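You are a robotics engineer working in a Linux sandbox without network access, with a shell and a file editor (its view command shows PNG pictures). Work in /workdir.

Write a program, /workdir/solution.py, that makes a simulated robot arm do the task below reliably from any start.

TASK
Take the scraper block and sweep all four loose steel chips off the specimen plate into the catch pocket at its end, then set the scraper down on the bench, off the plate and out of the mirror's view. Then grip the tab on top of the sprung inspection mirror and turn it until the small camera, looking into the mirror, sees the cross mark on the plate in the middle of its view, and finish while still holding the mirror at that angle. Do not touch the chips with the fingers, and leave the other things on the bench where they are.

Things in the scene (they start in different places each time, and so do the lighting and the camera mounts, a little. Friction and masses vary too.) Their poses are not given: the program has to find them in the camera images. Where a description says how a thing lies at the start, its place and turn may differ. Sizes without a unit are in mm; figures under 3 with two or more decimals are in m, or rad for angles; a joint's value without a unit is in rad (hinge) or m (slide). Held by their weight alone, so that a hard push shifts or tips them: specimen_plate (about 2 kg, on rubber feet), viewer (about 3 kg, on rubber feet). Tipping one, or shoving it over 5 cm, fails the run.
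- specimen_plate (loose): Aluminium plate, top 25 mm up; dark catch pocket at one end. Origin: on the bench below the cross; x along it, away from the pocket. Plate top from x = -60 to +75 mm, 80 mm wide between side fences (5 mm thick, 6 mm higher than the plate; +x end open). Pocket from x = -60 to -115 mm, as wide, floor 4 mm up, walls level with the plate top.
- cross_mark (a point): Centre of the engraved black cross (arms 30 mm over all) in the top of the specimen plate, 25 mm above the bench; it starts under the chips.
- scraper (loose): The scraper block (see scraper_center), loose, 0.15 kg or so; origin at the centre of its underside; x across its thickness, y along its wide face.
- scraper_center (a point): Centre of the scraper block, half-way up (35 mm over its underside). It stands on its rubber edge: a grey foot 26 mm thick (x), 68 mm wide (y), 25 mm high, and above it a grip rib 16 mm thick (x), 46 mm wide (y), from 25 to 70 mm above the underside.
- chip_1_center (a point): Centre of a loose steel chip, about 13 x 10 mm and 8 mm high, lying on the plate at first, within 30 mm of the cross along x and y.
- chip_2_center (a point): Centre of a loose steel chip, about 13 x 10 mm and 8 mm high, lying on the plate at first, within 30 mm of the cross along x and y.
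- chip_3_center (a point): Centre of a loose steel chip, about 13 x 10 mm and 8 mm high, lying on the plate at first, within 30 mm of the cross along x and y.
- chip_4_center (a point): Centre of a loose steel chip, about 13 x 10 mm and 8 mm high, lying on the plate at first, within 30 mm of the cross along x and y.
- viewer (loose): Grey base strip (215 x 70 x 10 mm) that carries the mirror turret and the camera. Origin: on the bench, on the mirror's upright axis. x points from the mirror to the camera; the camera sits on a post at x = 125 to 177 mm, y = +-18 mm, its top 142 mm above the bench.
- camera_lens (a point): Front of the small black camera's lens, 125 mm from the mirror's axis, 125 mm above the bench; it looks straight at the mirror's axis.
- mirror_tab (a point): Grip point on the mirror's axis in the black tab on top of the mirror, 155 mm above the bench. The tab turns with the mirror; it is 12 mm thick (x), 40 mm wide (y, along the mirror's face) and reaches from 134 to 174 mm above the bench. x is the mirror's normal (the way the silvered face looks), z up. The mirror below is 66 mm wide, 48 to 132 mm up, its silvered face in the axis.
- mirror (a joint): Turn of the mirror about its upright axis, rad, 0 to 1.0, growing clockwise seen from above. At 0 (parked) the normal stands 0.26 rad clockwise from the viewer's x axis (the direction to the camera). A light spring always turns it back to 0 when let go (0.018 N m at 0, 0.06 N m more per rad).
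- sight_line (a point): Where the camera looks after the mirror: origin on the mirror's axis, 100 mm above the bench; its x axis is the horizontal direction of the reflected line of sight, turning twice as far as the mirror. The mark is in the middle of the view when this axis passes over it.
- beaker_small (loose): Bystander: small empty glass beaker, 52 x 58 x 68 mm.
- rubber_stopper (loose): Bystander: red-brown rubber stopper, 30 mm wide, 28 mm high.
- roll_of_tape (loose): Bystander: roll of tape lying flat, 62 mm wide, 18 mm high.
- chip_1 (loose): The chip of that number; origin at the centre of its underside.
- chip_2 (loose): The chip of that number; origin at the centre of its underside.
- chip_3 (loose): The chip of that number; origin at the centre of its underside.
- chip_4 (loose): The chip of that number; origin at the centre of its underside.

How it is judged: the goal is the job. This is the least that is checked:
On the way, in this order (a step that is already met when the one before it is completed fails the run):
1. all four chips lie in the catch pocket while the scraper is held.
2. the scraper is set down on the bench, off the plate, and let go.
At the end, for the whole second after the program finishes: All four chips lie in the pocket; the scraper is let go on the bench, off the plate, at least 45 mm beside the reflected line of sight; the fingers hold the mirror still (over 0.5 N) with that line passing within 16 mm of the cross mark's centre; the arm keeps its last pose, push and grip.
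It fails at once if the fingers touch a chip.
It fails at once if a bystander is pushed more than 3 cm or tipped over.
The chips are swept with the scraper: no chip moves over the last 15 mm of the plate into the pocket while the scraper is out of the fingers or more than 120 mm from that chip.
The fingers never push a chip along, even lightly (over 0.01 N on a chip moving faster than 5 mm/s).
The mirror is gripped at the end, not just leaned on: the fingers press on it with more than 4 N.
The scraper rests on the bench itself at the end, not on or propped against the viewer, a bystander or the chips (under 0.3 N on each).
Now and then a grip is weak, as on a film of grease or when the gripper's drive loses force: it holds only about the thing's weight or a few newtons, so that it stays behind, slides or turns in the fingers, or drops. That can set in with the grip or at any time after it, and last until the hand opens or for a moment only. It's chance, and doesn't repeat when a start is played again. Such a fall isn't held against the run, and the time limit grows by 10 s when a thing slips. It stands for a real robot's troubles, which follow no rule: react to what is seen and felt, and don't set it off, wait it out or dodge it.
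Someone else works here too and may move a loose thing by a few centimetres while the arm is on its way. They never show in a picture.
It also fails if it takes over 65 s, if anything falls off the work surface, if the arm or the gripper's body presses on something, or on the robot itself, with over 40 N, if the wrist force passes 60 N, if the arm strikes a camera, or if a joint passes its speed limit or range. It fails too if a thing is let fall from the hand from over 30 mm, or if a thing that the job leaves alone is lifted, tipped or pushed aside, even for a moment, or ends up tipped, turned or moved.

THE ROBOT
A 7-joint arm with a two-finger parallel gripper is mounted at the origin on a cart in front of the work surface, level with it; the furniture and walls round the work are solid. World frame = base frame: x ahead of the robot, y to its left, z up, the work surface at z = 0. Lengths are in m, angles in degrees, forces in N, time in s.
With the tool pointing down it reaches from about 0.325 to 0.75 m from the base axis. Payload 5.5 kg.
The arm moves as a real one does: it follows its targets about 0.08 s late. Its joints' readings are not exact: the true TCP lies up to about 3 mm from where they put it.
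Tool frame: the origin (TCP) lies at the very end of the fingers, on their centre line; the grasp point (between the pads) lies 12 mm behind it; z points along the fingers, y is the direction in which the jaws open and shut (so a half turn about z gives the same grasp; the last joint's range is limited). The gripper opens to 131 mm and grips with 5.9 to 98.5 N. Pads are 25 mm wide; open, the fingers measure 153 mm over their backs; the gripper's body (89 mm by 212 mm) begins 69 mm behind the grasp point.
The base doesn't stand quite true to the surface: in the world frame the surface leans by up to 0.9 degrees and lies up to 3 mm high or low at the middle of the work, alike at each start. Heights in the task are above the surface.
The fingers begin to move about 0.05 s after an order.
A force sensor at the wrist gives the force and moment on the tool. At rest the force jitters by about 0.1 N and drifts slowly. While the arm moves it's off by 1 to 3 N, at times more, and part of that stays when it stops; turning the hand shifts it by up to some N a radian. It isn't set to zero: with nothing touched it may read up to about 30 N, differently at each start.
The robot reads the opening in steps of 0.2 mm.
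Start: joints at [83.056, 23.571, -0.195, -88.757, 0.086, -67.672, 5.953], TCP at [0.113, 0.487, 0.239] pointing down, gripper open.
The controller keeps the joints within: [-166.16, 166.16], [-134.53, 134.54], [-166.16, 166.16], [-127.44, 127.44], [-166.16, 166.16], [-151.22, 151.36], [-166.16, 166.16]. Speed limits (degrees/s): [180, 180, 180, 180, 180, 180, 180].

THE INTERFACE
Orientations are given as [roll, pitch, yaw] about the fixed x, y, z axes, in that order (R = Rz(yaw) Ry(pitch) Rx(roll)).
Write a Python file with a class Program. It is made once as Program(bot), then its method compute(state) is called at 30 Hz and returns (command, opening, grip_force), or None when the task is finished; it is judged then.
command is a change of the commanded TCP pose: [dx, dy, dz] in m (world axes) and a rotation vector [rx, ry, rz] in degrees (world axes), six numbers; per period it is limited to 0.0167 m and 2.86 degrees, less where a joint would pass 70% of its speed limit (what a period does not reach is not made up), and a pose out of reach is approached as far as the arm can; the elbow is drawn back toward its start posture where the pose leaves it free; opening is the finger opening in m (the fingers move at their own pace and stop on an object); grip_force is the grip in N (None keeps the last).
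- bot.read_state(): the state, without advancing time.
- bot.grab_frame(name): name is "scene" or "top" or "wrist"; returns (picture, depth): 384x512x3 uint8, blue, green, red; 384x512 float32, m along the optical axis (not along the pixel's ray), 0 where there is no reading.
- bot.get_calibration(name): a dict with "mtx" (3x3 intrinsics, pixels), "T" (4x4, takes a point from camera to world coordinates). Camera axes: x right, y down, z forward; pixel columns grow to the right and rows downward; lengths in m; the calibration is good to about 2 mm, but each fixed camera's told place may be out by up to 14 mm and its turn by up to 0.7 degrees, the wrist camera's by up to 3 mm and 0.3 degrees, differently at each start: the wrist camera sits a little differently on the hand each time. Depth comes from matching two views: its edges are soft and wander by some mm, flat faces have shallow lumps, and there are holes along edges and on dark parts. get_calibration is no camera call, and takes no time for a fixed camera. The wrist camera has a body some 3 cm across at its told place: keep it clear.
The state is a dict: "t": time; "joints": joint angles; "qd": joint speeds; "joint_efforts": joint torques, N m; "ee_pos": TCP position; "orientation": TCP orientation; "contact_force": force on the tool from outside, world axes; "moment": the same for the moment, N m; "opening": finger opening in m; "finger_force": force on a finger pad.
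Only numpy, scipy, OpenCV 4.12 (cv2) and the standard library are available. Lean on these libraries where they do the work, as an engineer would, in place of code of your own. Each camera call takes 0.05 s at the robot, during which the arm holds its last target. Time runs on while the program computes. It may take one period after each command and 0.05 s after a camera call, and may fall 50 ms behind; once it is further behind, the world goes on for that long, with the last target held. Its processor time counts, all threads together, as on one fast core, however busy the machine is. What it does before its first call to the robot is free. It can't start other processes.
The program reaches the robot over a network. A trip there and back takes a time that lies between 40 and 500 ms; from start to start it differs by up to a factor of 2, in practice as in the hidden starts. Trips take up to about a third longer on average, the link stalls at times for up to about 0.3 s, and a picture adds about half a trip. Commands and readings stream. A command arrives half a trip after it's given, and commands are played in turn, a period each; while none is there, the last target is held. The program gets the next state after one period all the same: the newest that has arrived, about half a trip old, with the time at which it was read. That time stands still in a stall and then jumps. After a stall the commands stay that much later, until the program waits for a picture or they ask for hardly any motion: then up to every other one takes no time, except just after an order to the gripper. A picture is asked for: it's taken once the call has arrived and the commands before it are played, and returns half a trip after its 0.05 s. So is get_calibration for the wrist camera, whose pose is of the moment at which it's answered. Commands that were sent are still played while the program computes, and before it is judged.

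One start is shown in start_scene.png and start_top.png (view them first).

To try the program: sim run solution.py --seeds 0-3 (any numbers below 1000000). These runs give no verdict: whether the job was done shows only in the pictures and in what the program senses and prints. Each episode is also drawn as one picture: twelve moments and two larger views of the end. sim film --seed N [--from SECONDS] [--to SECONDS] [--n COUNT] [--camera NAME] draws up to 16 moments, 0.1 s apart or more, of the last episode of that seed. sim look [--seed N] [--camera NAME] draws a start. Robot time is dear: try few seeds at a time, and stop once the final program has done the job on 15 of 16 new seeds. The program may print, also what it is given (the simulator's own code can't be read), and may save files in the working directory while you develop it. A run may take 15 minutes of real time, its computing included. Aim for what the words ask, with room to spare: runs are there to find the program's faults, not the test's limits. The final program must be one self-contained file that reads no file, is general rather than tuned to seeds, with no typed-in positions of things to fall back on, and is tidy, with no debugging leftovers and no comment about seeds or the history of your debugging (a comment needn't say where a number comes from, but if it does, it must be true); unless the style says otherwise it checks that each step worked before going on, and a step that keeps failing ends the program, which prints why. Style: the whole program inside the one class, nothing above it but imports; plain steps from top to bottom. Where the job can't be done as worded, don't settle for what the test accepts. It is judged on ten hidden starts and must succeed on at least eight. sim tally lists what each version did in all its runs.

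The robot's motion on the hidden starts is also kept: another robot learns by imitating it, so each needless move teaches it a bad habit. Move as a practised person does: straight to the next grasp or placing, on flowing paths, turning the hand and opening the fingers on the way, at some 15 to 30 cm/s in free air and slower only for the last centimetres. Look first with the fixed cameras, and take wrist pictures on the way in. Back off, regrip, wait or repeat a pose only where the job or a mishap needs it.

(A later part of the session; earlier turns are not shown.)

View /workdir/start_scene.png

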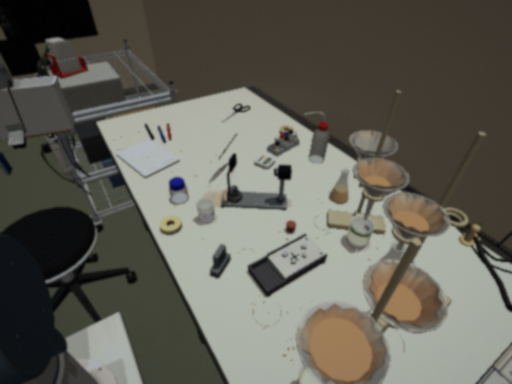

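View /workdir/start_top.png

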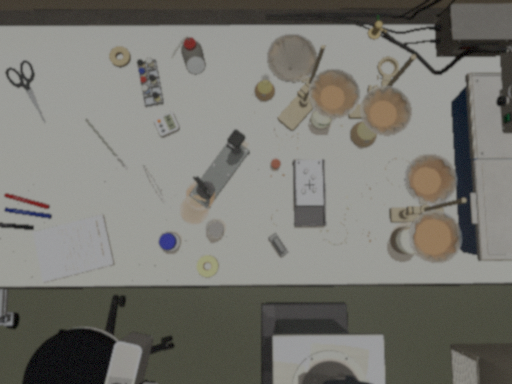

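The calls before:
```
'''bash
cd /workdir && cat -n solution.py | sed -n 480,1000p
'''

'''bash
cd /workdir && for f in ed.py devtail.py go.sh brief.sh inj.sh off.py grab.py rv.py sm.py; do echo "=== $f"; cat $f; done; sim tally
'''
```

```text
   480	        tall = cv2.morphologyEx(tall, cv2.MORPH_CLOSE, self.disc(0.015))
   481	        layers = np.maximum(low, tall), np.maximum(low, cv2.erode(tall, self.disc(0.02)))
   482	        self.free_bench = cv2.distanceTransform(np.uint8(self.on_bench & (layers[0] < -0.5)), cv2.DIST_L2, 5) * self.CELL
   483	        self.roofs = [np.array([cv2.dilate(layer, self.disc(m)) for layer in layers]) + 0.6 * m for m in self.MARGINS]
   484	
   485	    def disc(self, radius):
   486	        return cv2.getStructuringElement(cv2.MORPH_ELLIPSE, (2 * round(radius / self.CELL) + 1,) * 2)
   487	
   488	    # ----------------------------------------------------------------- moving
   489	
   490	    def path(self, *legs):
   491	        """Poses, one a period, through legs of (pose, speed), with the corners and speed changes rounded.
   492	
   493	        A plain number in place of a leg keeps the corner sharp for that many seconds.
   494	        """
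   495	        poses, times = [self.pose], [0.0]
   496	        for leg in legs:
   497	            if np.isscalar(leg):
   498	                pose, duration = poses[-1], leg
   499	            else:
   500	                pose, speed = leg
   501	                step = pose - poses[-1]
   502	                # Tilting swings the whole forearm, so it is paced by the wrist's speed.
   503	                duration = max(np.linalg.norm(step[:3]) / speed, np.linalg.norm(step[3:5]) / (180 * speed),
   504	                               np.linalg.norm(step[3:]) / min(self.TURN_SPEED, 600 * speed))
   505	            poses.append(pose)
   506	            times.append(times[-1] + duration + 1e-6)
   507	        ticks = np.arange(-4, times[-1] * self.RATE + 6) / self.RATE
   508	        corners = np.column_stack([np.interp(ticks, times, column) for column in np.transpose(poses)])
   509	        window = np.hanning(15)[1:-1]
   510	        smooth = ndimage.convolve1d(corners, window / window.sum(), axis=0, mode="nearest")
   511	        return np.vstack([smooth, poses[-1]])
   512	
   513	    def follow(self, path, sags=itertools.repeat(0.0)):
   514	        """Plays a path, trimming away the joints' friction lag and any foreseen sag, and watches the grip."""
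   515	        for pose, sag in zip(path, sags):
   516	            self.update_trim()
   517	            self.pose = pose
   518	            self.recent.append(pose)
   519	            target = self.raised(pose, sag) + self.trim
   520	            turn = Rotation.from_matrix(self.matrix(target)[:3, :3] @ self.matrix(self.command)[:3, :3].T)
   521	            step = np.r_[target[:3] - self.command[:3], turn.as_rotvec(degrees=True)]
   522	            self.command = target
   523	            yield step
   524	            self.check_grip()
   525	
   526	    def update_trim(self):
   527	        """In slow motion, works off the hand's distance from its recent path, but yields to contact."""
   528	        weights = np.array([1, 1, 1, 0.003, 0.003, 0.003])
   529	        recent = np.array(self.recent) * weights
   530	        steps = np.diff(recent, axis=0)
   531	        if self.state["t"] == self.trim_time or np.linalg.norm(steps[-8:], axis=1).max() * self.RATE > 1.2 * self.NEAR:
   532	            return
   533	        self.trim_time = self.state["t"]
   534	        starts = recent[:-1] - self.pose_of(self.tool()) * weights
   535	        shares = np.clip(-(starts * steps).sum(1) / ((steps ** 2).sum(1) + 1e-12), 0, 1)
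   536	        errors = starts + shares[:, None] * steps
   537	        change = 0.08 * np.clip(errors[np.argmin((errors ** 2).sum(1))], -0.003, 0.003)
   538	        push = self.state["contact_force"] - self.force_at_rest
   539	        if self.gripped == self.TAB_THICKNESS:  # the bearing decides where the hand is, and can take some weight
   540	            change[:3], push[2] = 0.0, push[2] - np.clip(push[2], 0, 10)
   541	        size = np.linalg.norm(push)
   542	        if size > 4:
   543	            change[:3] += push / size * (1.5e-5 * min(size - 3, 20) - change[:3] @ push / size)
   544	        self.trim = np.clip(self.trim * weights + change, -0.006, 0.006) / weights
   545	
   546	    def wait(self, periods):
   547	        yield from self.follow([self.pose] * periods)
   548	
   549	    def release(self, opening):
   550	        """Opens the fingers until they are clear of what they held."""
   551	        clear = min(self.state["opening"] + 0.006, opening - 0.002)
   552	        self.gripped, self.opening = None, opening
   553	        for _ in range(2 * self.RATE):
   554	            yield from self.wait(1)
   555	            if self.state["opening"] > clear:
   556	                return
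   557	        raise self.Failure("the fingers don't open")
   558	
   559	    def grip(self, thickness, force):
   560	        """Closes the fingers until they sit firm and flat on something of that thickness."""
   561	        self.opening, self.force = 0.0, force
   562	        for _ in range(int(0.8 * self.RATE)):
   563	            yield from self.wait(1)
   564	            if self.holds(thickness, 0.8):
   565	                self.gripped, self.doubts = thickness, 0
   566	                return
   567	        raise self.Slip("the grip didn't take")
   568	
   569	    def holds(self, thickness, share):
   570	        return abs(self.state["opening"] - thickness) < 0.0015 and self.state["finger_force"] >= share * self.force
   571	
   572	    def check_grip(self):
   573	        if self.gripped is not None:
   574	            self.doubts = 0 if self.holds(self.gripped, 0.65 if self.firm else 0.0) else self.doubts + 1
   575	            if self.doubts >= 2:
   576	                raise self.Slip("the grip has gone weak")
   577	
   578	    # ----------------------------------------------------------------- seeing
   579	
   580	    def look(self, camera):
   581	        """Takes a picture and turns its depth into points over the bench."""
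   582	        for _ in range(self.TRIES):
   583	            calibration = self.bot.get_calibration(camera)
   584	            matrix, place = calibration["mtx"], calibration["T"]
   585	            picture, depth = self.bot.grab_frame(camera)
   586	            self.state = self.bot.read_state()
   587	            if camera != "wrist":
   588	                break
   589	            before, after = self.pose_of(place @ np.linalg.inv(self.told_mount)), self.pose_of(self.tool())
   590	            place = self.matrix((before + after) / 2) @ self.mount
   591	            self.moved = (after - before)
   592	            if np.linalg.norm((after - before)[:3]) < 0.002:  # the hand had come to rest
   593	                break
   594	        view = self.view_of(picture, depth, matrix, place)
   595	        view.camera = camera
   596	        rows, columns = np.indices(depth.shape, np.float32)
   597	        cloud = np.dstack([(columns - matrix[0, 2]) / matrix[0, 0] * depth, (rows - matrix[1, 2]) / matrix[1, 1] * depth, depth])
   598	        view.cloud = cloud = cloud.astype(np.float32)
   599	        if camera == "wrist":
   600	            x, y, z = cv2.split(cv2.transform(cloud, self.mount[:3]))
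   601	            hand = (z < 0.004) & (abs(x) < 0.032) & (abs(y) < 0.11)
   602	            if self.gripped == self.RIB_THICKNESS:
   603	                x_held, y_held, z_held = cv2.split(cv2.transform(cloud, (self.hold @ self.mount)[:3]))
   604	                hand |= (abs(x_held) < 0.018) & (abs(y_held) < 0.04) & (z_held > -0.005)
   605	            else:
   606	                hand &= (abs(y) > self.state["opening"] / 2 - 0.003) | (z < -0.06)
   607	            view.hidden = cv2.dilate((hand & (depth > 0)).astype(np.uint8), np.ones((9, 9), np.uint8)) > 0
   608	        kernel = np.ones((3, 3), np.uint8)
   609	        jump = cv2.dilate(depth, kernel) - cv2.erode(np.where(depth > 0, depth, np.float32(9)), kernel)
   610	        view.seen = (depth > 0) & ~view.hidden
   611	        view.solid = view.seen & (jump < 0.03 * depth)
   612	        view.bench = self.fit_bench(self.apply(place, cloud[::5, ::5][view.solid[::5, ::5]]))
   613	        view.points = cv2.transform(cloud, (np.linalg.inv(view.bench) @ place)[:3])
   614	        return view
   615	
   616	    def view_of(self, picture, depth, matrix, place):
   617	        shade = cv2.GaussianBlur(np.log(picture.astype(np.float32) + 20), (0, 0), 0.7)
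   618	        return SimpleNamespace(shade=shade, depth=depth, matrix=matrix, place=place, hidden=np.zeros(depth.shape, bool))
   619	
   620	    def fit_bench(self, points):
   621	        """The frame of the bench's surface, from the points near the base's level."""
   622	        points = points[(abs(points[:, 2]) < 0.04) & (np.hypot(points[:, 0], points[:, 1]) < 0.95)]
   623	        if len(points) < 100:
   624	            raise self.Failure("can't see the bench")
   625	        terms = np.c_[points[:, :2], np.ones(len(points))]
   626	        plane, band = np.array([0, 0, np.percentile(points[:, 2], 35)]), 0.012
   627	        for _ in range(6):
   628	            errors = abs(terms @ plane - points[:, 2])
   629	            plane = np.linalg.lstsq(terms[errors < band], points[errors < band, 2], rcond=None)[0]
   630	            band = min(band, 4 * np.median(errors[errors < band]))
   631	        return self.frame(z=plane[2], roll=np.degrees(plane[1]), pitch=-np.degrees(plane[0]))
   632	
   633	    def calibrate_wrist(self):
   634	        """Corrects the wrist camera's told place on the hand by where it sees the fingertips."""
   635	        picture, depth = self.bot.grab_frame("wrist")
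   636	        calibration = self.bot.get_calibration("wrist")
   637	        self.state = self.bot.read_state()
   638	        self.told_mount = np.linalg.inv(self.tool()) @ calibration["T"]
   639	        lines = []
   640	        for side in (-1, 1):
   641	            y = side * 500 * self.state["opening"]
   642	            lines += [((11, y, 0), (-11, y, 0)), ((-12.5, y, -2), (-12.5, y, -22)), ((12.5, y + side, 0), (12.5, y + 6 * side, 0))]
   643	        view = self.view_of(picture, depth, calibration["mtx"], self.told_mount)
   644	        moves = [self.frame(x=0.004), self.frame(y=0.004), self.frame(z=0.004)]
   645	        shift, _ = self.fit_edges(view, np.eye(4), self.line_points(lines, 0.5), moves)
   646	        self.mount = np.linalg.inv(shift) @ self.told_mount
   647	
   648	    def find(self, name):
   649	        """Locates a thing with the wrist camera, near where it was last seen."""
   650	        for _ in range(self.TRIES):
   651	            yield from self.wait(1)
   652	            view = self.look("wrist")
   653	            self.force_at_rest = self.state["contact_force"]
   654	            if self.top_error is None:
   655	                self.correct_top_camera(view)
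   656	            found = self.locate(view, name, self.things[name])
   657	            if found is not None:
   658	                shift = (found - self.things[name])[:2, 3]
   659	                if name == "plate" and np.linalg.norm(shift) < 0.016:  # the funnels keep their place beside it
   660	                    self.obstacles[self.obstacles[:, 2] >= self.TALL, :2] += shift
   661	                self.things[name], self.bench = found, view.bench
   662	                if name == "scraper" and np.linalg.norm((found - self.things["viewer"])[:2, 3]) < 0.16:
   663	                    self.things["viewer"] = self.refit_viewer(view, 0.014)
   664	                self.update_map(view)
   665	                return view
   666	        raise self.Failure("can't find the %s from close by" % name)
   667	
   668	    def correct_top_camera(self, view):
   669	        """Shifts all that the top camera saw so that its heights match the wrist camera's."""
   670	        far = self.top_view.points[self.top_view.seen]
   671	        heights = np.full(self.on_bench.shape, np.nan, np.float32)
   672	        heights[self.cells(far)] = np.clip(far[:, 2], 0, 0.04)
   673	        near = view.points[::5, ::5][view.solid[::5, ::5]]
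   674	        near = near[near[:, 2] > -0.01]
   675	        rows, columns = self.cells(near)
   676	        shifts = np.mgrid[-7:8, -7:8].reshape(2, -1).T
   677	        index = rows * heights.shape[1] + columns - (shifts @ (heights.shape[1], 1))[:, None]
   678	        errors = np.minimum(((heights.take(index, mode="clip") - np.clip(near[:, 2], 0, 0.04)) / 0.02) ** 2, 1)
   679	        shift = shifts[np.nanmean(errors, axis=1).argmin()]
   680	        self.top_error = self.frame(*shift * self.CELL)
   681	        to_wrist = view.bench @ self.top_error @ np.linalg.inv(self.bench)
   682	        self.things = {name: to_wrist @ thing for name, thing in self.things.items()}
   683	        self.obstacles = self.apply(self.top_error, self.obstacles)
   684	        self.on_bench = np.roll(self.on_bench, shift, axis=(0, 1))
   685	        self.top_error = to_wrist
   686	
   687	    def locate(self, view, name, near=None):
   688	        """A thing's frame, or None: of the best matches to the heights, the one that the picture's edges bear out."""
   689	        wrist = view.camera == "wrist"
   690	        if name == "scraper":
   691	            moves = [self.frame(x=0.006 if wrist else 0.012), self.frame(y=0.007 if wrist else 0.012), self.frame(yaw=8)]
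   692	        else:
   693	            moves = [self.frame(x=0.012), self.frame(y=0.009 if wrist else 0.012), self.frame(yaw=3.5)]
   694	        best, best_merit = None, -np.inf
   695	        matches = self.match_heights(view, name, near)
   696	        for cost, thing in matches[:3]:
   697	            if cost < min(0.5, matches[0][0] + 0.12):
   698	                thing, fit = self.fit_edges(view, thing, self.outlines[name], moves)
   699	                view.tried = getattr(view, "tried", []) + [(round(float(cost), 2), round(float(fit), 2))]
   700	                if fit > (0.45 if wrist else 0.25) and fit - cost > best_merit:
   701	                    best, best_merit = thing, fit - cost
   702	                    view.cost, view.fit = cost, fit
   703	                if fit > (0.6 if wrist else 0.45):
   704	                    break
   705	        return best
   706	
   707	    def match_heights(self, view, name, near):
   708	        """The places where a thing's shape suits the heights seen, as (cost, frame), the best first."""
   709	        shape, wrist = self.shapes[name], view.camera == "wrist"
   710	        if near is None:
   711	            centre, radius, yaws = np.zeros(2), self.REACH[1], np.arange(0, 180 if name == "scraper" else 360, 8)
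   712	        else:
   713	            centre, radius, yaws = near[:2, 3], 0.11 if name == "scraper" else 0.075, self.yaw(near) + np.arange(-42, 43, 6)
   714	        slack = 0.018 if name == "scraper" else 0.010  # it may stand in a spill
   715	
   716	        # Maps of height and lightness, seen from straight above.
   717	        cell, step = (0.002, 2) if wrist else (0.004, 1)
   718	        seen = view.seen[::step, ::step]
< truncated lines 240-243 >
...) & (index < size)).all(axis=1))
   723	        inside = inside[np.argsort(points[inside, 2])]  # the highest point of a cell is written last
   724	        heights, light = np.full(size * size, np.nan, np.float32), np.zeros(size * size, np.float32)
   725	        heights[index[inside] @ (size, 1)] = points[inside, 2]
   726	        bench_shade = np.percentile(shades[abs(points[:, 2]) < 0.005], 70)
   727	        light[index[inside] @ (size, 1)] = np.clip(2 + 4 * (shades[inside] - bench_shade), 0, 1)
   728	
   729	        def costs_of(places, turns, floor, every):
   730	            """The least cost at each place of the shape's anchor, and the yaw that gives it."""
   731	            model, wanted, dark, weights = (a[::every] for a in (shape.points, shape.heights[view.camera], shape.dark, shape.weights))
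   732	            base, costs = ((places - corner) / cell).astype(int) @ (size, 1), []
   733	            for yaw in turns:
   734	                offsets = np.rint(self.apply(self.frame(yaw=yaw), model - shape.anchor)[:, :2] / cell).astype(int) @ (size, 1)
   735	                errors = ((heights.take(base[:, None] + offsets, mode="clip") - floor - wanted) / (slack + 0.25 * wanted)) ** 2
   736	                errors = np.where(np.isnan(errors), 0.5, np.minimum(errors, 1))
   737	                errors[:, dark] += light.take(base[:, None] + offsets[dark], mode="clip")
   738	                costs.append(errors @ weights / weights.sum())
   739	            return np.min(costs, axis=0), turns[np.argmin(costs, axis=0)]
   740	
   741	        matches = []
   742	        within = np.linalg.norm(points[:, :2] - centre, axis=1) < radius + shape.anchor[0]
   743	        for floor in (0.0, self.PLATE_TOP) if wrist and name == "scraper" else (0.0,):  # a slip may leave it on the plate
   744	            likely = within & (abs(points[:, 2] - floor - shape.anchor[2]) < 0.3 * shape.anchor[2])
   745	            spacing = 0.004 if name == "scraper" else 0.008
   746	            keys = np.unique(np.rint(points[likely, :2] / spacing) @ (1, 1j))
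   747	            places = spacing * np.c_[keys.real, keys.imag]
   748	            costs, turns = costs_of(places, yaws, floor, 3)
   749	            for _ in range(3):
   750	                if not len(costs) or costs.min() > 0.6:
   751	                    break
   752	                place, yaw = places[costs.argmin()], turns[costs.argmin()]
   753	                costs[np.linalg.norm(places - place, axis=1) < 0.03] = np.inf
   754	                around = place + cell * np.mgrid[-4:5, -4:5].reshape(2, -1).T
   755	                fine, fine_turns = costs_of(around, yaw + np.arange(-8, 9, 2), floor, 1)
   756	                place, z = around[fine.argmin()], floor
   757	                if floor:  # it may stand on a chip or a fence
   758	                    z = np.median(points[np.argsort(np.linalg.norm(points[:, :2] - place, axis=1))[:15], 2]) - shape.anchor[2]
   759	                thing = view.bench @ self.frame(*place, z, yaw=fine_turns[fine.argmin()]) @ self.frame(*-shape.anchor[:2])
   760	                matches.append((fine.min(), thing))
   761	        return sorted(matches, key=lambda match: match[0])
   762	
   763	    def fit_edges(self, view, thing, outline, moves):
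   764	        """Shifts a frame by at most the given moves, so that its outline lies on the picture's edges.
   765	
   766	        Returns the frame and how well the outline is borne out, from 0 to 1.
   767	        """
   768	        points, along = outline
   769	        pixels, depths = self.project(view, self.apply(thing, points))
   770	        depth = self.sample(view.depth, pixels)
   771	        shown = (self.sample(~view.hidden, pixels) > 0) & ((depth == 0) | (depth > depths - 0.012 - 0.02 * depths))
   772	        points, along, pixels = points[shown], along[shown], pixels[shown]
   773	        if len(points) < 12:
   774	            return thing, 0.0
   775	        tangents = self.project(view, self.apply(thing, points + 0.001 * along))[0] - pixels
   776	        normals = tangents[:, ::-1] * (1, -1) / np.linalg.norm(tangents, axis=1, keepdims=True)
   777	        slopes = np.array([((self.project(view, self.apply(thing @ move, points))[0] - pixels) * normals).sum(1) for move in moves])
   778	        offsets = np.arange(-140, 141) / 4
   779	        probes = (pixels[:, None] + offsets[:, None] * normals[:, None]).astype(np.float32)
   780	        profiles = cv2.remap(view.shade, probes, None, cv2.INTER_CUBIC, borderMode=cv2.BORDER_REPLICATE)
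   781	        contrast = np.sqrt((np.gradient(profiles, 0.25, axis=1) ** 2).mean(axis=2))
   782	        strength = contrast / (contrast + 0.12)
   783	        counts = np.ceil(np.percentile(abs(slopes), 95, axis=1) / 1.5).astype(int) + 1  # steps of about a pixel
   784	        amounts = np.zeros(len(moves))
   785	        for axes in ([np.linspace(-1, 1, 2 * n + 1) for n in counts], [np.linspace(-1.25, 1.25, 11) / n for n in counts]):
   786	            trials = amounts + np.reshape(np.meshgrid(*axes), (len(moves), -1)).T
   787	            columns = np.clip(np.rint(4 * trials @ slopes).astype(int) + 140, 0, 280)
   788	            scores = strength[np.arange(len(points)), columns].mean(axis=1)
   789	            amounts = trials[scores.argmax()]
   790	        for amount, move in zip(amounts, moves):
   791	            thing = thing @ self.frame(*amount * np.r_[move[:3, 3], Rotation.from_matrix(move[:3, :3]).as_euler("xyz", degrees=True)])
   792	        return thing, scores.max()
   793	
   794	    def refit_viewer(self, view, span):
   795	        """The viewer's frame from the edges of its base, if the mirror's end of that is in the picture."""
   796	        viewer = self.things["viewer"]
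   797	        end = self.project(view, self.apply(viewer, np.array([[-0.042, -0.03, 0.01], [-0.042, 0.03, 0.01]])))[0]
   798	        fitted, fit = self.fit_edges(view, viewer, self.outlines["viewer"], [self.frame(x=span), self.frame(y=span), self.frame(yaw=2)])
   799	        return fitted if fit > 0.5 and self.sample(~view.hidden, end).any() else viewer
   800	
   801	    def centre_on_tab(self, view):
   802	        """Takes the place of the mirror's axis from the tab itself, which is nearer than the base."""
   803	        parked = self.frame(yaw=self.PARKED)
   804	        tab, fit = self.fit_edges(view, self.things["viewer"] @ parked, self.outlines["tab"], [self.frame(x=0.002), self.frame(y=0.002)])
   805	        self.things["viewer"] = tab @ np.linalg.inv(parked)
   806	
   807	    def follow_plate_from_top(self):
   808	        """Takes over the plate's new place if the top camera shows that it has been moved."""
   809	        found = self.locate(self.look("top"), "plate", self.plate_from_top)
   810	        if found is not None and np.linalg.norm((found - self.plate_from_top)[:2, 3]) > 0.006:
   811	            found = self.top_error @ found
   812	            if np.linalg.norm((found - self.things["plate"])[:2, 3]) > 0.012:
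   813	                print("The plate has been moved.")
   814	                self.things["plate"] = found
   815	
   816	    def check_scraper(self, view):
   817	        slide = self.slide_in_fingers(view)
   818	        self.rib = None if slide is None else (*slide[1:3, 3] * 1000, np.degrees(slide[2, 1]))
   819	        if slide is None or not -0.002 < slide[2, 3] < 0.004 or abs(slide[1, 3]) > 0.007 or abs(slide[2, 1]) > 0.1:
   820	            raise self.Slip("it has slid in the fingers")
   821	
   822	    def slide_in_fingers(self, view):
   823	        """The scraper's frame in the one it should have, from its profile between the pads; None if it isn't there."""
   824	        points = cv2.transform(view.cloud, (self.hold @ self.mount)[:3])
   825	        x, y, z = cv2.split(points)
   826	        profile = points[(abs(x) < 0.004) & (abs(y) < 0.08) & (z < 0.095) & (view.points[..., 2] > 0.036) & (view.depth > 0)]
   827	        if len(profile) < 100:
   828	            return None
   829	        profile = profile[::len(profile) // 100] @ (0, 1, 1j) - 1j * self.GRIP_HEIGHT  # y + iz, from the grip
   830	        best = np.array([0, -0.015, 0])
   831	        for shift, turn in ((np.arange(-27, 28, 3), np.arange(-72, 73, 4)), (np.arange(-3, 3.1, 0.5), np.arange(-4, 5))):
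   832	            trials = best + np.reshape(np.meshgrid(shift / 1000, shift / 1000, np.radians(turn)), (3, -1)).T
   833	            moves = trials[:, :2] @ (1, 1j)
   834	            local = 1000 * ((profile - moves[:, None]) * np.exp(-1j * trials[:, 2:]) + 1j * self.GRIP_HEIGHT)
   835	            gaps = self.profile_distance[np.int32(np.clip(local.real + 50.5, 0, 100)), np.int32(np.clip(local.imag + 0.5, 0, 100))]
   836	            costs = (np.minimum(gaps / 3, 1) ** 2).mean(axis=1) + 0.05 * abs(trials[:, 2]) + 2 * abs(moves)
   837	            best = trials[costs.argmin()]
   838	        self.cost = costs.min()
   839	        if costs.min() > 0.7:
   840	            return None
   841	        return self.frame(0, best[0], best[1] + self.GRIP_HEIGHT, roll=np.degrees(best[2])) @ self.frame(z=-self.GRIP_HEIGHT)
   842	
   843	    def chips_on_plate(self, view):
   844	        """How far along the plate lie the bumps as high as a chip."""
   845	        x, y, z = cv2.split(cv2.transform(view.cloud, (np.linalg.inv(self.things["plate"]) @ view.place)[:3]))
   846	        bumps = view.seen & (x > self.PLATE_LIP) & (x < 0.075) & (abs(y) < 0.0365) & (z > 0.0305) & (z < 0.037)
   847	        bumps = cv2.morphologyEx(cv2.medianBlur(bumps.astype(np.uint8), 3), cv2.MORPH_OPEN, np.ones((5, 5), np.uint8))
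   848	        labels, count = ndimage.label(bumps)
   849	        return [x[labels == k].mean() for k in range(1, count + 1) if (labels == k).sum() > 50]
   850	
   851	    def project(self, view, points):
   852	        local = self.apply(np.linalg.inv(view.place), points)
   853	        depths = np.maximum(local[:, 2], 1e-3)
   854	        return local[:, :2] / depths[:, None] * np.diag(view.matrix)[:2] + view.matrix[:2, 2], depths
   855	
   856	    @staticmethod
   857	    def sample(image, pixels):
   858	        """The image's values at the pixels; 0 outside it."""
   859	        return ndimage.map_coordinates(image, pixels.T[::-1], order=0, output=float)
   860	
   861	    # --------------------------------------------------------------- geometry
   862	
   863	    def shape(self, boxes, parked_boxes=(), dark=()):
   864	        """A thing's heights from above, with a ring of bench round it; `dark` lists its dark levels."""
   865	        x, y = np.mgrid[-150:210, -75:75] + 0.5
   866	        u, v, _ = self.apply(self.frame(yaw=-self.PARKED), np.dstack([x, y, 0 * x])).transpose(2, 0, 1)
   867	        heights = np.zeros(x.shape)
   868	        for a, b, group in ((x, y, boxes), (u, v, parked_boxes)):
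   869	            for x0, x1, y0, y1, _, top in group:
   870	                heights = np.maximum(heights, top * ((a > x0) & (a < x1) & (b > y0) & (b < y1)))
   871	        outside = ndimage.distance_transform_edt(heights == 0)
   872	        random, picks, weights = np.random.default_rng(0), [], []
   873	        for level in np.unique(heights):
   874	            region = np.argwhere(heights == level if level else (outside > 2) & (outside < 18))
   875	            count = int(np.clip(len(region) / 30, 15, 120))
   876	            picks.append(region[random.choice(len(region), count, replace=False)])
   877	            weights.append(np.full(count, count ** -0.5))
   878	        picks = tuple(np.vstack(picks).T)
   879	        x0, x1, y0, y1, _, top = max(boxes, key=lambda box: box[5] ** 2 * (box[1] - box[0]) * (box[3] - box[2]))
   880	        softened = {camera: ndimage.gaussian_filter(heights, blur)[picks].astype(np.float32) / 1000
   881	                    for camera, blur in (("top", 5), ("wrist", 1.5))}
   882	        return SimpleNamespace(points=np.c_[x[picks], y[picks], heights[picks]] / 1000, heights=softened,
   883	                               dark=np.isin(heights[picks], dark), weights=np.concatenate(weights),
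   884	                               anchor=np.array([x0 + x1, y0 + y1, 2 * top]) / 2000)
   885	
   886	    def outline(self, boxes):
   887	        """Points along the edges of the boxes' top faces."""
   888	        lines = []
   889	        for x0, x1, y0, y1, _, z in boxes:
   890	            corners = [(x0, y0, z), (x1, y0, z), (x1, y1, z), (x0, y1, z)]
   891	            lines += zip(corners, corners[1:] + corners[:1])
   892	        return self.line_points(lines, 4 if len(boxes) > 3 else 2)
   893	
   894	    @staticmethod
   895	    def line_points(lines, spacing):
   896	        """Points (m) along lines (mm), and the line's direction at each."""
   897	        points, along = [], []
   898	        for a, b in np.array(lines, float):
   899	            length = np.linalg.norm(b - a)
   900	            inner = np.linspace(a, b, int(length / spacing) + 1)[1:-1]
   901	            points += list(inner / 1000)
   902	            along += [(b - a) / length] * len(inner)
   903	        return np.array(points), np.array(along)
   904	
   905	    @staticmethod
   906	    def surface(boxes, spacing):
   907	        """Points (m) on the boxes' level faces."""
   908	        def ticks(a, b):
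   909	            return np.linspace(a, b, int(np.ceil((b - a) / spacing)) + 1)
   910	        faces = [np.meshgrid(ticks(x0, x1), ticks(y0, y1), (z0, z1)) for x0, x1, y0, y1, z0, z1 in boxes]
   911	        return np.vstack([np.reshape(face, (3, -1)).T for face in faces]) / 1000
   912	
   913	    @staticmethod
   914	    def frame(x=0.0, y=0.0, z=0.0, roll=0.0, pitch=0.0, yaw=0.0):
   915	        result = np.eye(4)
   916	        result[:3, :3] = Rotation.from_euler("xyz", (roll, pitch, yaw), degrees=True).as_matrix()
   917	        result[:3, 3] = x, y, z
   918	        return result
   919	
   920	    def matrix(self, pose):
   921	        return self.frame(*pose)
   922	
   923	    def tool(self):
   924	        return self.frame(*self.state["ee_pos"], *self.state["orientation"])
   925	
   926	    def pose_of(self, frame):
   927	        """A tool frame as a pose, its angles unwrapped so that poses can be blended."""
   928	        roll, pitch, yaw = Rotation.from_matrix(frame[:3, :3]).as_euler("xyz", degrees=True)
   929	        return np.r_[frame[:3, 3], roll % 360, pitch, self.wrap(yaw - 50) + 50]
   930	
   931	    @staticmethod
   932	    def apply(frame, points):
   933	        return points @ frame[:3, :3].T + frame[:3, 3]
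   934	
   935	    @staticmethod
   936	    def raised(pose, height):
   937	        return pose + (0, 0, height, 0, 0, 0)
   938	
   939	    @staticmethod
   940	    def yaw(frame):
   941	        return np.degrees(np.arctan2(frame[1, 0], frame[0, 0]))
   942	
   943	    @staticmethod
   944	    def wrap(angle):
   945	        return (angle + 180) % 360 - 180
```

```text
=== ed.py
class Ed:
    def __init__(s): s.s=open('solution.py').read()
    def rep(s,a,b):
        assert s.s.count(a)==1,(s.s.count(a),a)
        s.s=s.s.replace(a,b)
    def fn(s,name,new):
        import re
        a=s.s.index('    def %s('%name); m=re.search(r'\n\n    (def |@|# ---)',s.s[a:])
        s.s=s.s[:a]+new.strip('\n')+s.s[a+m.start():]
    def save(s): open('solution.py','w').write(s.s)
=== devtail.py

import pickle, time, glob, os
np.set_printoptions(suppress=True,linewidth=200,precision=1)
Base=Program
class Program(Base):
    def __init__(s,bot):
        s.rec=dict(log=[],fr=[]); 
        class B:
            def __getattr__(_,n): return getattr(bot,n)
            def grab_frame(_,n):
                f=bot.grab_frame(n); s.last=f; return f
        Base.__init__(s,B())
    def compute(s,st):
        try: r=Base.compute(s,st)
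        except Exception:
            import traceback; print(traceback.format_exc()); r=None
        s.rec['log'].append((st,s.pose.copy(),s.trim.copy(),s.opening,s.force))
        if r is None:
            try: print('miss mm %.1f'%(s.sight_miss()*1000),'open',st['opening'],'ff %.1f'%st['finger_force'],'t',st['t'])
            except Exception: pass
            if hasattr(s,'dbg'): print('final fit %.2f'%s.dbg[0],s.dbg[1][:2,3]*1000,'%.2f'%s.yaw(s.dbg[1]))
            s.rec['things']=s.things
            pickle.dump(s.rec,open('/workdir/d/run_%d.pkl'%time.time_ns(),'wb'))
        return r
    def locate(s,v,n,near=None):
        T=Base.locate(s,v,n,near)
        s.rec['fr'].append(dict(f=s.last,cam=v.camera,K=v.matrix,place=v.place,name=n,T=T,near=near,st=s.state,hold=s.hold,mount=getattr(s,'mount',None),pose=s.pose))
        if near is not None: print('%.1f'%s.state['t'],v.camera,n,'c%.2f f%.2f'%(getattr(v,'cost',9),getattr(v,'fit',9)),None if T is None else ('d',(T-near)[:3,3]*1000,round(s.wrap(s.yaw(T)-s.yaw(near)),1)),'err',(s.state['ee_pos']-s.pose[:3])*1000,'mv',s.moved[:3]*1000,'pose',s.pose[3:])
        return T
    def correct_top_camera(s,v):
        Base.correct_top_camera(s,v); print('  top shift',(s.top_error@[.5,.2,0,1]-[.5,.2,0,1])[:3]*1000)
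    def check_scraper(s,v):
        s.rib=None
        try: Base.check_scraper(s,v)
        finally: print('  rib',s.rib and np.array(s.rib),'hold',s.hold[:3,3]*1000)
    def chips_on_plate(s,v):
        c=Base.chips_on_plate(s,v); print('  chips',np.round(np.array(c)*1000).tolist()); return c
    def centre_on_tab(s,v):
        a=s.things['viewer']; Base.centre_on_tab(s,v); print('  tab',(np.linalg.inv(a)@s.things['viewer'])[:2,3]*1000)
    def refit_viewer(s,v,span):
        T=Base.refit_viewer(s,v,span); D=np.linalg.inv(s.things['viewer'])@T; print('  refit',D[:2,3]*1000,'%.2f'%s.yaw(D)); return T
    def choose_hold(s,wanted):
        h,t=Base.choose_hold(s,wanted)
        if t>.02 or abs(s.pose_of(h)[4])>1: print('  hold',t,round(s.pose_of(h)[4]))
        return h,t
=== go.sh
cat solution.py devtail.py $2 > dev.py; sim run dev.py --seeds $1
=== brief.sh
sh go.sh $1 | grep -v "tab \[\|top shift\|drawn" | sed "s/ err .*//; s/('d', array//; s/np.float64//; s/peaks.*limit)://" | cut -c1-190
=== inj.sh
(cat inj.txt; echo "THICK=$2;DELAY=$3;LOOSE=$4;FF=$5") > inj_tail.txt; sh go.sh $1 inj_tail.txt | grep -v "tab \[\|top shift" | sed 's/ err .*//' | cut -c1-170
=== off.py
from viz import *
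import time,sys
from solution import Program
np.set_printoptions(suppress=True,linewidth=200,precision=4)
class Bot:
    def __init__(s,d): s.d=d
    def grab_frame(s,n): return s.d[n][:2]
    def get_calibration(s,n): return s.d[n][2]
    def read_state(s): return s.d.get('state') or s.d['st2']
def draw(p,view,im,name,T,sc=2,col=(0,0,255)):
    px,_=p.project(view,p.apply(T,p.outlines[name][0]))
    for u,v in px: cv2.circle(im,(int((u+.5)*sc),int((v+.5)*sc)),0,col,-1)
def start(k):
    d=load(k); b=Bot(d); p=Program(b); p.state=d['state']; return p,b,d
if __name__=='__main__':
  out=[]
  for k in range(12):
    p,b,d=start(k); t=time.process_time(); p.survey(); t=time.process_time()-t
    v=p.look('top'); im=cv2.resize(d['top'][0],None,fx=2,fy=2,interpolation=cv2.INTER_CUBIC); s=''
    for n in p.shapes:
        T=p.locate(v,n); draw(p,v,im,n,T); s+=' %s %s %.0f c%.2f f%.2f'%(n[0],T[:2,3].round(3),p.yaw(T),v.cost,v.fit)
    h,_=p.choose_hold(); p.hold=h
    print(k,'%.2f'%t,s,((p.mount[:3,3]-[.0792,-.0101,-.1807])*1000).round(1),'lean',p.pose_of(h)[4].round(),'tilt',p.choose_tilt(.058),[p.clearance([q],p.hand_points) for q in (p.pose_of(p.things['scraper']@h),p.on_plate(.058,.05,p.choose_tilt(.058)),p.on_plate(-.053,.045))])
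    out.append(im[200:600,280:800])
  cv2.imwrite('t0.png',np.vstack([np.hstack(out[i:i+3]) for i in range(0,12,3)]))
=== grab.py
import numpy as np, pickle, os, time
class Program:
    def __init__(s, bot):
        s.bot=bot
        d={}
        for n in ("top","scene","wrist"):
            d[n]=bot.grab_frame(n)+(bot.get_calibration(n),)
        d['state']=bot.read_state()
        k=len([f for f in os.listdir('/workdir/d') if f.startswith('s')])
        pickle.dump(d,open('/workdir/d/s%d_%d.pkl'%(k,time.time_ns()%100000),'wb'))
    def compute(s,st): return None
=== rv.py
from off import *
from types import SimpleNamespace as NS
p=Program(None)
def runs(): return sorted(glob.glob('d/run_*.pkl'))
def pics(r):
    out=[]
    for f in r['fr']:
        if f['cam']!='wrist': continue
        im=cv2.resize((255*(f['f'][0]/255.)**.7).astype(np.uint8),None,fx=2,fy=2,interpolation=cv2.INTER_CUBIC); v=NS(matrix=f['K'],place=f['place'])
        if f['T'] is not None:
            draw(p,v,im,f['name'],f['T'])
            if f['name']=='viewer': draw(p,v,im,'tab',f['T']@p.frame(yaw=p.PARKED),col=(0,255,0))
        if f['hold'] is not None: draw(p,v,im,'scraper',f['place']@np.linalg.inv(f['mount'])@np.linalg.inv(f['hold']),col=(0,255,255))
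        out.append(im[100:640])
    return out
def table(r,t0,t1,step=2):
    for st,pose,trim,o,fo in r['log'][::step]:
        if t0<=st['t']<=t1:
            e=st['orientation']-pose[3:]
            print('%.2f'%st['t'],(pose[:3]*1000).round(0),((st['ee_pos']-pose[:3])*1000).round(1),((e+180)%360-180).round(1),'trim',(trim[:3]*1000).round(1),'F',(st['contact_force']-r['log'][0][0]['contact_force']).round(1),'o %.1f ff %.1f'%(st['opening']*1000,st['finger_force']))
if __name__=='__main__':
    r=pickle.load(open(runs()[int(sys.argv[1])],'rb'))
    if len(sys.argv)>2: table(r,*map(float,sys.argv[2:4]),int(sys.argv[4]) if len(sys.argv)>4 else 2)
    o=pics(r)
    if len(o)%2: o.append(o[0]*0)
    cv2.imwrite('t0.png',np.vstack([np.hstack(o[i:i+2]) for i in range(0,len(o),2)]))
=== sm.py
from rv import *
for fn in runs()[-int(sys.argv[1]):]:
    r=pickle.load(open(fn,'rb')); L=r['log']; t=np.array([l[0]['t'] for l in L]); F=np.array([l[0]['contact_force'] for l in L])
    fr=[f for f in r['fr'] if f['cam']=='wrist']; pl=[f for f in fr if f['name']=='plate' and f['T'] is not None]; vw=[f for f in fr if f['name']=='viewer']
    print(fn)
    if len(pl)>=2:
        a,b=pl[-2:]; I=np.linalg.inv(a['T']); o=[]
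        for l in L:
            st=l[0]
            if a['st']['t']<st['t']<b['st']['t']:
                S=I@p.frame(*st['ee_pos'],*st['orientation'])@np.linalg.inv(a['hold']); q=p.apply(S,np.array([-.013,0,0]))*1000
                if q[2]<34: o.append([q[0],q[1],q[2]-25,*(st['contact_force']-a['st']['contact_force'])[1:]])
        print(np.array(o)[::3].T.round(1))
    if vw:
        m=t>vw[-1]['st']['t']+1; print(' tab F',(F[m]-vw[-1]['st']['contact_force'])[::4].T.round(0))
versions 1-11: 31 runs
version 12, dev.py: 1 runs, on seeds 5; peak wrist force 60 N, highest fall 5 mm, largest shift of a thing to be left alone 0 mm
version 13, dev.py: 1 runs, on seeds 12; peak wrist force 40 N, highest fall 0 mm, largest shift of a thing to be left alone 0 mm
version 14, dev.py: 1 runs, on seeds 13; peak wrist force 17 N, highest fall 5 mm, largest shift of a thing to be left alone 0 mm
version 15, dev.py: 1 runs, on seeds 14; peak wrist force 15 N, highest fall 0 mm, largest shift of a thing to be left alone 0 mm
version 16, dev.py: 1 runs, on seeds 15; peak wrist force 17 N, highest fall 6 mm, largest shift of a thing to be left alone 0 mm
version 17, dev.py: 2 runs, on seeds 12,14; peak wrist force 19 N, highest fall 7 mm, largest shift of a thing to be left alone 0 mm
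version 18, dev.py: 1 runs, on seeds 16; peak wrist force 4 N, highest fall 89 mm, largest shift of a thing to be left alone 0 mm
version 19, dev.py: 1 runs, on seeds 17; peak wrist force 22 N, highest fall 6 mm, largest shift of a thing to be left alone 0 mm
version 20, dev.py: 1 runs, on seeds 16; peak wrist force 5 N, highest fall 33 mm, largest shift of a thing to be left alone 0 mm
version 21, dev.py: 1 runs, on seeds 17; peak wrist force 22 N, highest fall 4 mm, largest shift of a thing to be left alone 0 mm
version 22, dev.py: 1 runs, on seeds 18; peak wrist force 4 N, highest fall 0 mm, largest shift of a thing to be left alone 0 mm
version 23, dev.py: 8 runs, on seeds 18-25; peak wrist force 42 N, highest fall 7 mm, largest shift of a thing to be left alone 0 mm
The program as it stands hasn't run.
```

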